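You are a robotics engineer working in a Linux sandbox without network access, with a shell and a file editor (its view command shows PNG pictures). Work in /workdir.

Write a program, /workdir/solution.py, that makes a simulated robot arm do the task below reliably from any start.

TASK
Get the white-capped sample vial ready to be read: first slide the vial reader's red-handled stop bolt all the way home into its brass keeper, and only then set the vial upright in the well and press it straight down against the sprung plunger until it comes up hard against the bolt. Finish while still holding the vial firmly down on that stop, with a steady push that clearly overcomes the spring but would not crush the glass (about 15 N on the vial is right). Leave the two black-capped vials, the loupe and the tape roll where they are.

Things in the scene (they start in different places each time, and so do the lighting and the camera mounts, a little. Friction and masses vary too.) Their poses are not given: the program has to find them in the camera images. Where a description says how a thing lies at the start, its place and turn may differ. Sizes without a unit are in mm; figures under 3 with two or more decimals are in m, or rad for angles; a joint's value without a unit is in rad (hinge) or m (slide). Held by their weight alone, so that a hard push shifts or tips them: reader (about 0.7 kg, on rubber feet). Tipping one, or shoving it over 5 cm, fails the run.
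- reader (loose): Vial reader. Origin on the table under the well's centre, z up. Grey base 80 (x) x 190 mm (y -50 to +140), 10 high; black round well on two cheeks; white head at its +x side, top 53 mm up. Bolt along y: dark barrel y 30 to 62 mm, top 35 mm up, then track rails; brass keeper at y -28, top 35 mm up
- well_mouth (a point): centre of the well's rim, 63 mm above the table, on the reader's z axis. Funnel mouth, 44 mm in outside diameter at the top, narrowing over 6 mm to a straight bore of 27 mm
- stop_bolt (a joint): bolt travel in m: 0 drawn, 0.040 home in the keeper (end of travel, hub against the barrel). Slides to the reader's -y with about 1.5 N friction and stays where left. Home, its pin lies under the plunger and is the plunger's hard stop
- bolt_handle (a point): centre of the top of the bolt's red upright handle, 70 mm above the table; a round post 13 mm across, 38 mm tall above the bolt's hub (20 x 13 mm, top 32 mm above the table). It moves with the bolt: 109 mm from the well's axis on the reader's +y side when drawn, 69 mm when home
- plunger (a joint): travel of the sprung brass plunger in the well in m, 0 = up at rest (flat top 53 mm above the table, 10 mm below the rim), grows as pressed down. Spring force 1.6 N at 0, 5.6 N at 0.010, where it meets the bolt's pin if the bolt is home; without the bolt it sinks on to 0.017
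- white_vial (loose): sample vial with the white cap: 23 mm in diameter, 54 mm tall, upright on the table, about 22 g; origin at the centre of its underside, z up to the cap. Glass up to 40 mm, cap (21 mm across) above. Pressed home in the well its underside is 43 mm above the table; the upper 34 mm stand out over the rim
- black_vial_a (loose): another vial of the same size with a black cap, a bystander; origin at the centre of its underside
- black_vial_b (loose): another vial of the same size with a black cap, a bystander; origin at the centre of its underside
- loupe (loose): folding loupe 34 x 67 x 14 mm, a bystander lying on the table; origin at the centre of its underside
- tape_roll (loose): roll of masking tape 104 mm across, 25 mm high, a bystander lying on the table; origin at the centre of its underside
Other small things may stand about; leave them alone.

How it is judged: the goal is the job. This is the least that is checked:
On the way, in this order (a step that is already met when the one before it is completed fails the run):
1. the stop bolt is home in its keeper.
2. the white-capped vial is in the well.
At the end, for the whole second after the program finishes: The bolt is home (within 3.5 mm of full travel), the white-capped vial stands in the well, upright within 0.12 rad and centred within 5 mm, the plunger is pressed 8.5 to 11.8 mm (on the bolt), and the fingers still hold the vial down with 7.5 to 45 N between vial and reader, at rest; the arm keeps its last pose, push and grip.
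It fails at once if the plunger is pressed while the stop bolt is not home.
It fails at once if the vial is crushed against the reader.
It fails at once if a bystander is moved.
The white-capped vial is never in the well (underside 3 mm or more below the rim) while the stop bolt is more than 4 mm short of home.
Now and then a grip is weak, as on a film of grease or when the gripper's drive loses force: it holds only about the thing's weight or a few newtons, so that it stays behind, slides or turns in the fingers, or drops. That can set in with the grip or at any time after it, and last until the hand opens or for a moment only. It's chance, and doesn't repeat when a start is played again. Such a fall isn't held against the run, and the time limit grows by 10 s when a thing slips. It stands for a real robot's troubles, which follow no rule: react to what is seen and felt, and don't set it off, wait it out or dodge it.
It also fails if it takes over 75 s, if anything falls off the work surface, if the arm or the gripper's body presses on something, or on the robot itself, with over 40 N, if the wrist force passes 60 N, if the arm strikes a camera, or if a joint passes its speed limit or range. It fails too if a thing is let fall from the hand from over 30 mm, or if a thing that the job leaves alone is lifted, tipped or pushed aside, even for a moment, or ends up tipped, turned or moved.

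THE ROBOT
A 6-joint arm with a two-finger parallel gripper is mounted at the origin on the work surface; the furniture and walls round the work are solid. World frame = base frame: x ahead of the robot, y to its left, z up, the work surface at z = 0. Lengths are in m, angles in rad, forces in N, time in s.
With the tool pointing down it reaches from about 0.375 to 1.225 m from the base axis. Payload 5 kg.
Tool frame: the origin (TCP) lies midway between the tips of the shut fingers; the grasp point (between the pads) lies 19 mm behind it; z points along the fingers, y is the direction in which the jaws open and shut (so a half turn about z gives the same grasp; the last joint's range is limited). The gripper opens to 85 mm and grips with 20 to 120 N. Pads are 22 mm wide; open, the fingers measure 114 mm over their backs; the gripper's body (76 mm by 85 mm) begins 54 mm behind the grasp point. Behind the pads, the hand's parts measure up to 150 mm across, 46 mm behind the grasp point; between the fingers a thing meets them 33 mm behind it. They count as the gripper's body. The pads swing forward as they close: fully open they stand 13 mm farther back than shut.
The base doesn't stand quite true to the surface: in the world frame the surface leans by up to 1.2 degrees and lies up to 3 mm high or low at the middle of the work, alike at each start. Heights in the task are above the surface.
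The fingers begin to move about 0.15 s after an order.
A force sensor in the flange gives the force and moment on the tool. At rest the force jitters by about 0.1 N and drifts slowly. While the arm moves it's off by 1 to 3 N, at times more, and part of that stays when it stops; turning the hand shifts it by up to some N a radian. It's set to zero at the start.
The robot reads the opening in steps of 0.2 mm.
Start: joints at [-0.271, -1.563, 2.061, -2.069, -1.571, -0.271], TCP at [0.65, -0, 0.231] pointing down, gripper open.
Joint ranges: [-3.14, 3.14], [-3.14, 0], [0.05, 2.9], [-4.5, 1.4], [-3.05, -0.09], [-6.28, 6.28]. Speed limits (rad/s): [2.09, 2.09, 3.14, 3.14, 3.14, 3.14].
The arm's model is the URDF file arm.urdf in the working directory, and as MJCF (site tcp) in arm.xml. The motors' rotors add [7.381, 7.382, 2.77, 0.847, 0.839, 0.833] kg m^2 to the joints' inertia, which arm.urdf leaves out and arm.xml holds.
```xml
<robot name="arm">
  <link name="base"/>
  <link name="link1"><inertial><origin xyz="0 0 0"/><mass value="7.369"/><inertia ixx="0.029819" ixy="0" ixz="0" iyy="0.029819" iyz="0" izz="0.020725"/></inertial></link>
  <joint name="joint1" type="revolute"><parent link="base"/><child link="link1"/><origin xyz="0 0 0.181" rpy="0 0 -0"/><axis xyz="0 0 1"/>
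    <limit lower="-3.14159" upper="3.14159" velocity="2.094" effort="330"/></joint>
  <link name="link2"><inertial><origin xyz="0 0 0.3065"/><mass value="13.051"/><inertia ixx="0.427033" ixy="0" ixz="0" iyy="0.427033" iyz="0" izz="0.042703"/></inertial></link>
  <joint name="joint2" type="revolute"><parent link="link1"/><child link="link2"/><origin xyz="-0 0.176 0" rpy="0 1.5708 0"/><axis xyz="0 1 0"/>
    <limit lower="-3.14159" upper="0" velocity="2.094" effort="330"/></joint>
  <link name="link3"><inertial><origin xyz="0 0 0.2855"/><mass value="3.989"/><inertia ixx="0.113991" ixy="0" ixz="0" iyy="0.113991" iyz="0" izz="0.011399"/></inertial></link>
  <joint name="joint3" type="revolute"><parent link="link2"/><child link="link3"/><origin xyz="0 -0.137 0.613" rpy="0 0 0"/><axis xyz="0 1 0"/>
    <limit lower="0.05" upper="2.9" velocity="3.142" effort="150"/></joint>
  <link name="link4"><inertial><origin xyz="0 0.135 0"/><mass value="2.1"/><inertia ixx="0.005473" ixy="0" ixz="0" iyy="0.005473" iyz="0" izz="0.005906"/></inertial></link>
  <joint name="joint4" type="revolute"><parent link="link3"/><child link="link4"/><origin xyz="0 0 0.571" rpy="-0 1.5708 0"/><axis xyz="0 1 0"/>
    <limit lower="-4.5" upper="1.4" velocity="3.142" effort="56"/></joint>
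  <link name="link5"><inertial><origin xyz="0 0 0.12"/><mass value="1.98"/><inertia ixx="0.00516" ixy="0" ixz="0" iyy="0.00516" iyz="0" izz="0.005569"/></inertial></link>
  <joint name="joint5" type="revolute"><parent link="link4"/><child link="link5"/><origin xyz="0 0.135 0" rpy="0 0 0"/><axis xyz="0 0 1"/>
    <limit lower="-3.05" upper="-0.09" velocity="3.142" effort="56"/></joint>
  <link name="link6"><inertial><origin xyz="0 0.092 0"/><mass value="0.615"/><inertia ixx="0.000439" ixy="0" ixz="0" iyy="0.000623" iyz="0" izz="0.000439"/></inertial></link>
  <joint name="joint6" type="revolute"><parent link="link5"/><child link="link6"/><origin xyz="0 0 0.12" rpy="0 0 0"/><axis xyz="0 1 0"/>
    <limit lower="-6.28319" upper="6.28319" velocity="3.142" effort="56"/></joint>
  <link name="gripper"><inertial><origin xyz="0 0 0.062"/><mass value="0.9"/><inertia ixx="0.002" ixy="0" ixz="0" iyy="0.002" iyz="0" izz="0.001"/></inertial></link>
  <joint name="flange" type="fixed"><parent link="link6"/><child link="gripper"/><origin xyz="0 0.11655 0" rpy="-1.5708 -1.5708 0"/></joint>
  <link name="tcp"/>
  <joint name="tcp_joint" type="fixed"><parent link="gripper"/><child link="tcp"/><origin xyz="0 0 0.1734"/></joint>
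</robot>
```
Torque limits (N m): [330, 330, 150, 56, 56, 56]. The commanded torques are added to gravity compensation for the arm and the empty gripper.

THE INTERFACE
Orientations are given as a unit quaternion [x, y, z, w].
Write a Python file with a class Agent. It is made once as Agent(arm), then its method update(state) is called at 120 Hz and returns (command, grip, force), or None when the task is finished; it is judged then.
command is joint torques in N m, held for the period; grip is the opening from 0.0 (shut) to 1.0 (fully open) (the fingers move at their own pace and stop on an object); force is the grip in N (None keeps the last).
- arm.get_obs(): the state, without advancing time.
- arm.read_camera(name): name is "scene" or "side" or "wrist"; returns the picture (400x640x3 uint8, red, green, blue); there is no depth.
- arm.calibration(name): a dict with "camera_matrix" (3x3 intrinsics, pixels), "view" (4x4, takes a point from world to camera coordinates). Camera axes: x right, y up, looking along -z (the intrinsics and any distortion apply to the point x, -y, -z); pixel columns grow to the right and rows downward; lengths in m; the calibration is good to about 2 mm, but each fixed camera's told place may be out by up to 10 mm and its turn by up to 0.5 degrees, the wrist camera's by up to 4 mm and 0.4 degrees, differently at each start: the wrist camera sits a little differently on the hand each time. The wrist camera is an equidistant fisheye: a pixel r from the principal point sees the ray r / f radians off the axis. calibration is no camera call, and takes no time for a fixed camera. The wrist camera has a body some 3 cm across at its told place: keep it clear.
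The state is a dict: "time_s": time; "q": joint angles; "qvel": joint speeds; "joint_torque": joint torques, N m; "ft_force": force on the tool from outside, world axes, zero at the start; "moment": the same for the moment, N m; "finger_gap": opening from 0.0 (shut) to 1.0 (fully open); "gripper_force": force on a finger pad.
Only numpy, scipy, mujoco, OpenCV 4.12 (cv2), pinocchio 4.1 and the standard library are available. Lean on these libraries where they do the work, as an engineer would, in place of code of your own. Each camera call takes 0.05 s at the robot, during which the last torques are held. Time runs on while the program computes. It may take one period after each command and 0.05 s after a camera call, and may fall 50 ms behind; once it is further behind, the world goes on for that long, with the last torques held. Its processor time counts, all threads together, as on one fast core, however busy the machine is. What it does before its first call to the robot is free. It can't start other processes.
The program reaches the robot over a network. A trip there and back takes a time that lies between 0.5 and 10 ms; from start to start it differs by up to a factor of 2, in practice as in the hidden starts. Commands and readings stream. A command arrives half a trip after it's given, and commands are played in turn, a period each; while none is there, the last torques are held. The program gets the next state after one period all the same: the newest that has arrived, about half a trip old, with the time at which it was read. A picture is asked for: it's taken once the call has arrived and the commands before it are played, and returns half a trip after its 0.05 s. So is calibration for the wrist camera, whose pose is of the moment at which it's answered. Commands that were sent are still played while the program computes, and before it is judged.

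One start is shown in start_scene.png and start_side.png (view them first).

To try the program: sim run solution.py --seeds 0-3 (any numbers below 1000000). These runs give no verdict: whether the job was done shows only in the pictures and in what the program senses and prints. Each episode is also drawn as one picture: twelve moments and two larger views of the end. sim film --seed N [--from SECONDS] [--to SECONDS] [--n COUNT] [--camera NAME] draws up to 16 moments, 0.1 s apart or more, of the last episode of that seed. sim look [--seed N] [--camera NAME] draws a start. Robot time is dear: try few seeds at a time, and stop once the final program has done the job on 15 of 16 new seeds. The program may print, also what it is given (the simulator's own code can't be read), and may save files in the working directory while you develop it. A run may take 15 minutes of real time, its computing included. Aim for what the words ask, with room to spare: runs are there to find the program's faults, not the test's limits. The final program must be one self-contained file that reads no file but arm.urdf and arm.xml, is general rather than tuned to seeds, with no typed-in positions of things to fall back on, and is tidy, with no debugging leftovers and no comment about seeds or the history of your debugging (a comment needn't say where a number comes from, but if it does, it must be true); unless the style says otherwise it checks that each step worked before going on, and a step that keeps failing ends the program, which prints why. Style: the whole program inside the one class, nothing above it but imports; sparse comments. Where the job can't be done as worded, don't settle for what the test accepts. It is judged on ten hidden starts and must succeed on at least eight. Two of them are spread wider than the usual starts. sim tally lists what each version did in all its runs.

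View /workdir/start_scene.png

View /workdir/start_side.png

```bash
cd /workdir; ls -la; cat arm.xml; sim --help; nproc; python -V
```

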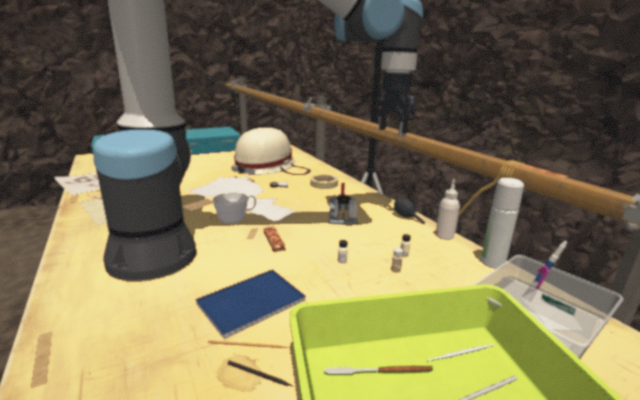

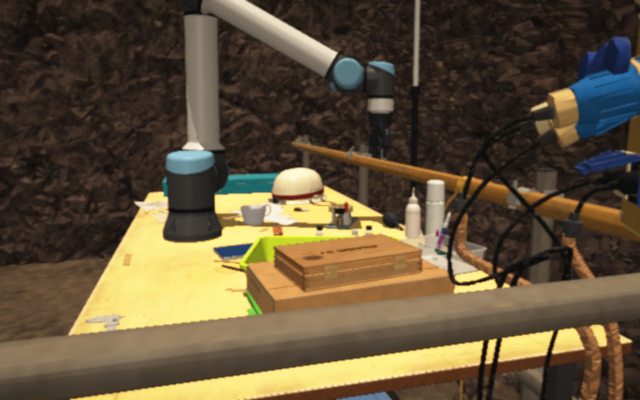

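```text
total 720
drwxr-xr-x  3 agent agent   4096 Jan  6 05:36 .
drwxr-xr-x 23 root  root    4096 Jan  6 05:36 ..
-rw-r--r--  1 agent agent   2861 Jan  1  1970 arm.urdf
-rw-r--r--  1 agent agent   1916 Jan  1  1970 arm.xml
drwxr-xr-x  2 agent agent   4096 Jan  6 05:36 pics
-rw-r--r--  1 agent agent 383672 Jan  1  1970 start_scene.png
-rw-r--r--  1 agent agent 331632 Jan  1  1970 start_side.png
<mujoco model="arm">
  <compiler angle="radian" eulerseq="XYZ"/>
  <worldbody>
    <body name="link1" pos="0 0 0.181" euler="0 0 -0">
      <joint name="joint1" axis="0 0 1" range="-3.14159 3.14159" armature="7.38"/>
      <inertial pos="0 0 0" mass="7.369" fullinertia="0.029819 0.029819 0.020725 0 0 0"/>
      <body name="link2" pos="-0 0.176 0" euler="0 1.5708 0">
        <joint name="joint2" axis="0 1 0" range="-3.14159 0" armature="7.38"/>
        <inertial pos="0 0 0.3065" mass="13.051" fullinertia="0.427033 0.427033 0.042703 0 0 0"/>
        <body name="link3" pos="0 -0.137 0.613" euler="0 0 0">
          <joint name="joint3" axis="0 1 0" range="0.05 2.9" armature="2.77"/>
          <inertial pos="0 0 0.2855" mass="3.989" fullinertia="0.113991 0.113991 0.011399 0 0 0"/>
          <body name="link4" pos="0 0 0.571" euler="-0 1.5708 0">
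            <joint name="joint4" axis="0 1 0" range="-4.5 1.4" armature="0.847"/>
            <inertial pos="0 0.135 0" mass="2.1" fullinertia="0.005473 0.005473 0.005906 0 0 0"/>
            <body name="link5" pos="0 0.135 0" euler="0 0 0">
              <joint name="joint5" axis="0 0 1" range="-3.05 -0.09" armature="0.839"/>
              <inertial pos="0 0 0.12" mass="1.98" fullinertia="0.00516 0.00516 0.005569 0 0 0"/>
              <body name="link6" pos="0 0 0.12" euler="0 0 0">
                <joint name="joint6" axis="0 1 0" range="-6.28319 6.28319" armature="0.833"/>
                <inertial pos="0 0.092 0" mass="0.615" fullinertia="0.000439 0.000623 0.000439 0 0 0"/>
                <body name="gripper" pos="0 0.11655 0" euler="-1.5708 -1.5708 0">
                  <inertial pos="0 0 0.062" mass="0.9" diaginertia="0.002 0.002 0.001"/>
                  <site name="tcp" pos="0 0 0.1734"/>
                </body>
              </body>
            </body>
          </body>
        </body>
      </body>
    </body>
  </worldbody>
</mujoco>usage: sim [-h] {run,look,film,tally} ...

positional arguments:
  {run,look,film,tally}

options:
  -h, --help            show this help message and exit
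4
Python 3.13.15
```

```bash
cd /workdir; sim run -h; sim look -h; sim film -h; for s in 0 1 2 3; do sim look --seed $s --camera wrist; done; ls pics
```

```text
usage: sim run [-h] [--seeds SEEDS] [--film] program

positional arguments:
  program

options:
  -h, --help     show this help message and exit
  --seeds SEEDS
  --film
usage: sim look [-h] [--seed SEED] [--camera CAMERA]

options:
  -h, --help       show this help message and exit
  --seed SEED
  --camera CAMERA
usage: sim film [-h] [--seed SEED] [--from START] [--to STOP] [--n N]
                [--camera CAMERA]

options:
  -h, --help       show this help message and exit
  --seed SEED
  --from START
  --to STOP
  --n N
  --camera CAMERA
picture: /workdir/pics/look_1.png
picture: /workdir/pics/look_2.png
picture: /workdir/pics/look_3.png
picture: /workdir/pics/look_4.png
look_1.png
look_2.png
look_3.png
look_4.png
```

```bash
cd /workdir; for s in 0 1 2 3; do sim look --seed $s --camera scene; done; python -c "
import cv2,numpy as np
I=[cv2.imread(f'pics/look_{i}.png') for i in range(1,9)]
print([i.shape for i in I])
cv2.imwrite('a.png',np.vstack([np.hstack(I[:2]),np.hstack(I[2:4])]))
cv2.imwrite('b.png',np.vstack([np.hstack(I[4:6]),np.hstack(I[6:8])]))"
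```

View /workdir/a.png

View /workdir/b.png

```text
picture: /workdir/pics/look_5.png
picture: /workdir/pics/look_6.png
picture: /workdir/pics/look_7.png
picture: /workdir/pics/look_8.png
[(400, 640, 3), (400, 640, 3), (400, 640, 3), (400, 640, 3), (400, 640, 3), (400, 640, 3), (400, 640, 3), (400, 640, 3)]
```

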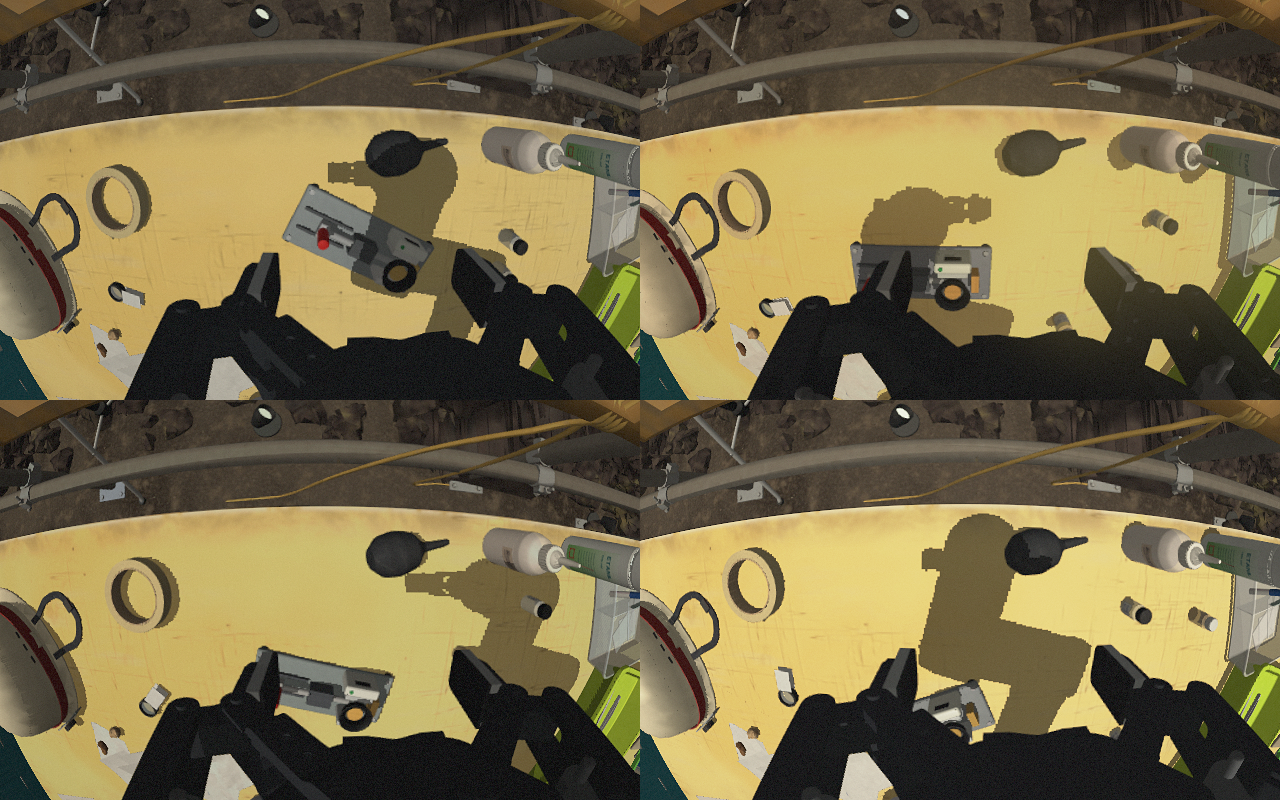

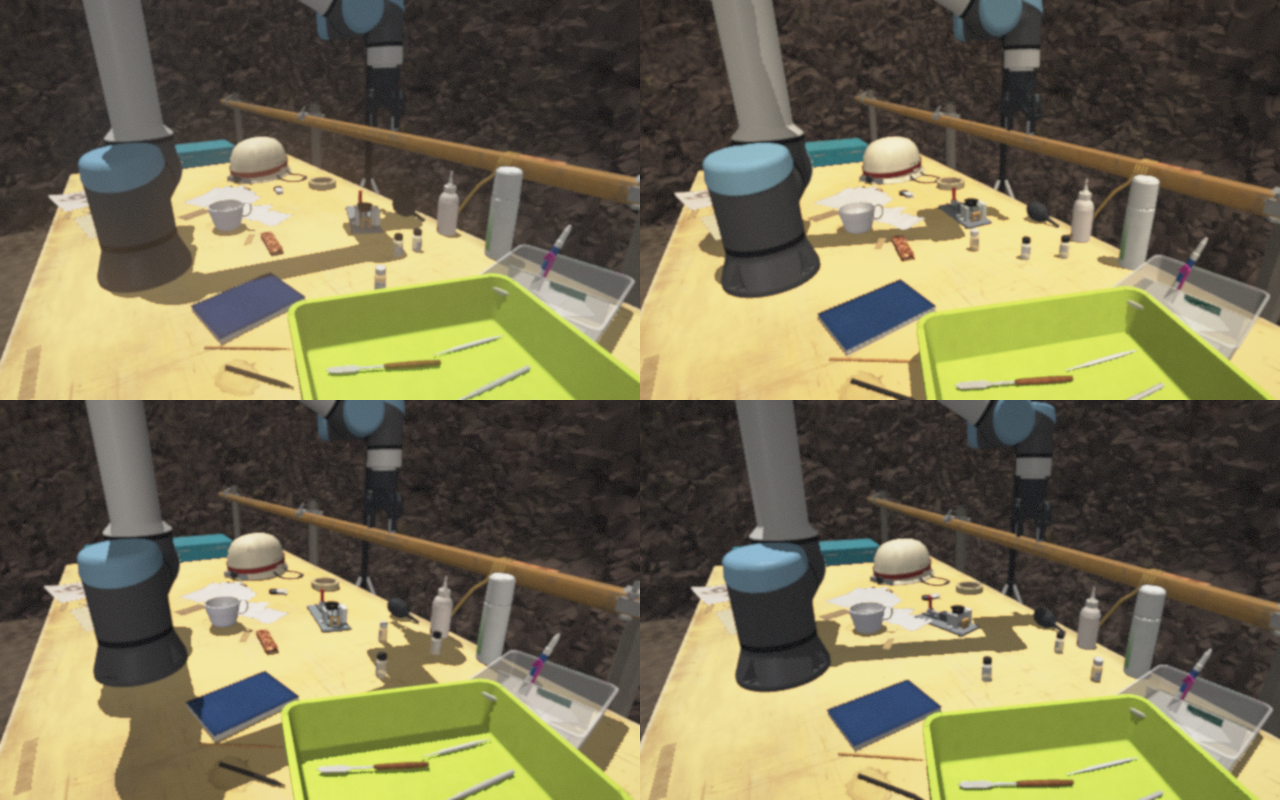

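```bash
cd /workdir; for s in 4 5 6 7 8 9 10 11 12 13 14 15; do sim look --seed $s --camera scene >/dev/null; done; python -c "
import cv2,numpy as np
I=[cv2.resize(cv2.imread(f'pics/look_{i}.png')[140:320,220:540],None,fx=1.6,fy=1.6,interpolation=cv2.INTER_CUBIC) for i in range(9,21)]
cv2.imwrite('a.png',np.vstack([np.hstack(I[k:k+3]) for k in range(0,12,3)]))"
cat > probe.py <<'E'
import numpy as np, mujoco, pickle, cv2, time
from scipy.spatial.transform import Rotation as Rot
class Agent:
    def __init__(s, arm):
        s.m=mujoco.MjModel.from_xml_path('arm.xml'); s.d=mujoco.MjData(s.m)
        s.arm=arm; s.st=arm.get_obs(); s.qd=np.array(s.st['q']); s.vd=np.zeros(6); s.ad=np.zeros(6); s.I=np.zeros(6)
        s.grip=1.; s.g=s.main(); s.log=[]; s.shots=[]
    def fk(s,q):
        s.d.qpos[:]=q; mujoco.mj_kinematics(s.m,s.d); mujoco.mj_comPos(s.m,s.d)
        J=np.zeros((6,6)); mujoco.mj_jacSite(s.m,s.d,J[:3],J[3:],0)
        return s.d.site_xpos[0].copy(), s.d.site_xmat[0].reshape(3,3).copy(), J
    def ik(s,p,R,q):
        for _ in range(3):
            a,B,J=s.fk(q); q=q+np.linalg.solve(J,np.r_[p-a,Rot.from_matrix(R@B.T).as_rotvec()])
        return q
    def move(s,p,R,T):
        p0,R0,_=s.fk(s.qd); w=Rot.from_matrix(R@R0.T).as_rotvec(); t0=s.st['time_s']; h=1/120
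        def at(t):
            u=np.clip(t/T,0,1); u=u**3*(10-15*u+6*u*u)
            return s.ik(p0+u*(np.array(p)-p0),Rot.from_rotvec(u*w).as_matrix()@R0,s.qd)
        while s.st['time_s']-t0<T+h:
            t=s.st['time_s']-t0
            a,b,c=at(t),at(t+h),at(t+2*h)
            s.qd=a; s.vd=(b-at(t-h))/2/h; s.ad=(a-2*b+c)/h/h
            yield
        s.vd*=0; s.ad*=0
    def wait(s,T):
        t0=s.st['time_s']
        while s.st['time_s']-t0<T: yield
    def shot(s):
        im=s.arm.read_camera('wrist'); c=s.arm.calibration('wrist')
        s.shots.append(dict(im=im,cal=c,q=np.array(s.st['q']),t=s.st['time_s'],gap=s.st['finger_gap'])); yield
    def main(s):
        p,R,_=s.fk(s.qd); print(p,R,s.st)
        cal={n:s.arm.calibration(n) for n in('scene','side','wrist')}; print(cal)
        V=np.linalg.inv(cal['wrist']['view']); print('cam in tool',R.T@(V[:3,3]-p),R.T@V[:3,:3])
        sc=s.arm.read_camera('scene')
        yield from s.shot()
        for P in ([.52,.05,.2],[.52,-.08,.16],[.52,-.2,.16],[.58,-.2,.11],[.58,.03,.12],[.58,.1,.12]):
            yield from s.move(P,R,1.0); yield from s.wait(.5); yield from s.shot()
        s.grip=0.
        yield from s.wait(1.2); yield from s.shot()
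        s.grip=.27
        yield from s.wait(.8); yield from s.shot()
        pickle.dump(dict(log=s.log,shots=s.shots,cal=cal,sc=sc),open(f'probe_{time.time():.0f}.pkl','wb'))
    def update(s,st):
        s.st=st
        try: next(s.g)
        except StopIteration: return None
        q=np.array(st['q']); v=np.array(st['qvel'])
        s.d.qpos[:]=q; s.d.qvel[:]=s.vd; mujoco.mj_forward(s.m,s.d); M=np.zeros((6,6)); mujoco.mj_fullM(s.m,M,s.d.qM) if hasattr(s.d,'qM') else mujoco.mj_fullM(s.m,s.d,M)
        w=22; e=s.qd-q; s.I+=e/120
        tau=M@(s.ad+w*w*e+1.6*w*(s.vd-v)+w*w*5*s.I)
        s.log.append(np.r_[st['time_s'],q,v,s.qd,s.vd,tau,st['ft_force'],st['finger_gap'],st['gripper_force'],st['joint_torque']])
        return tau,s.grip,40
E
python -c "
import mujoco;print(mujoco.__version__, mujoco.mj_fullM.__doc__)"; python -c "import matplotlib"
```

View /workdir/a.png

```text
3.10.0 mj_fullM(m: mujoco._structs.MjModel, d: mujoco._structs.MjData, dst: typing.Annotated[numpy.typing.NDArray[numpy.float64], "[m, n]", "flags.writeable", "flags.c_contiguous"]) -> None

Convert sparse inertia matrix into full (i.e. dense) matrix.

Traceback (most recent call last):
  File "<string>", line 1, in <module>
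    import matplotlib
ModuleNotFoundError: No module named 'matplotlib'
```

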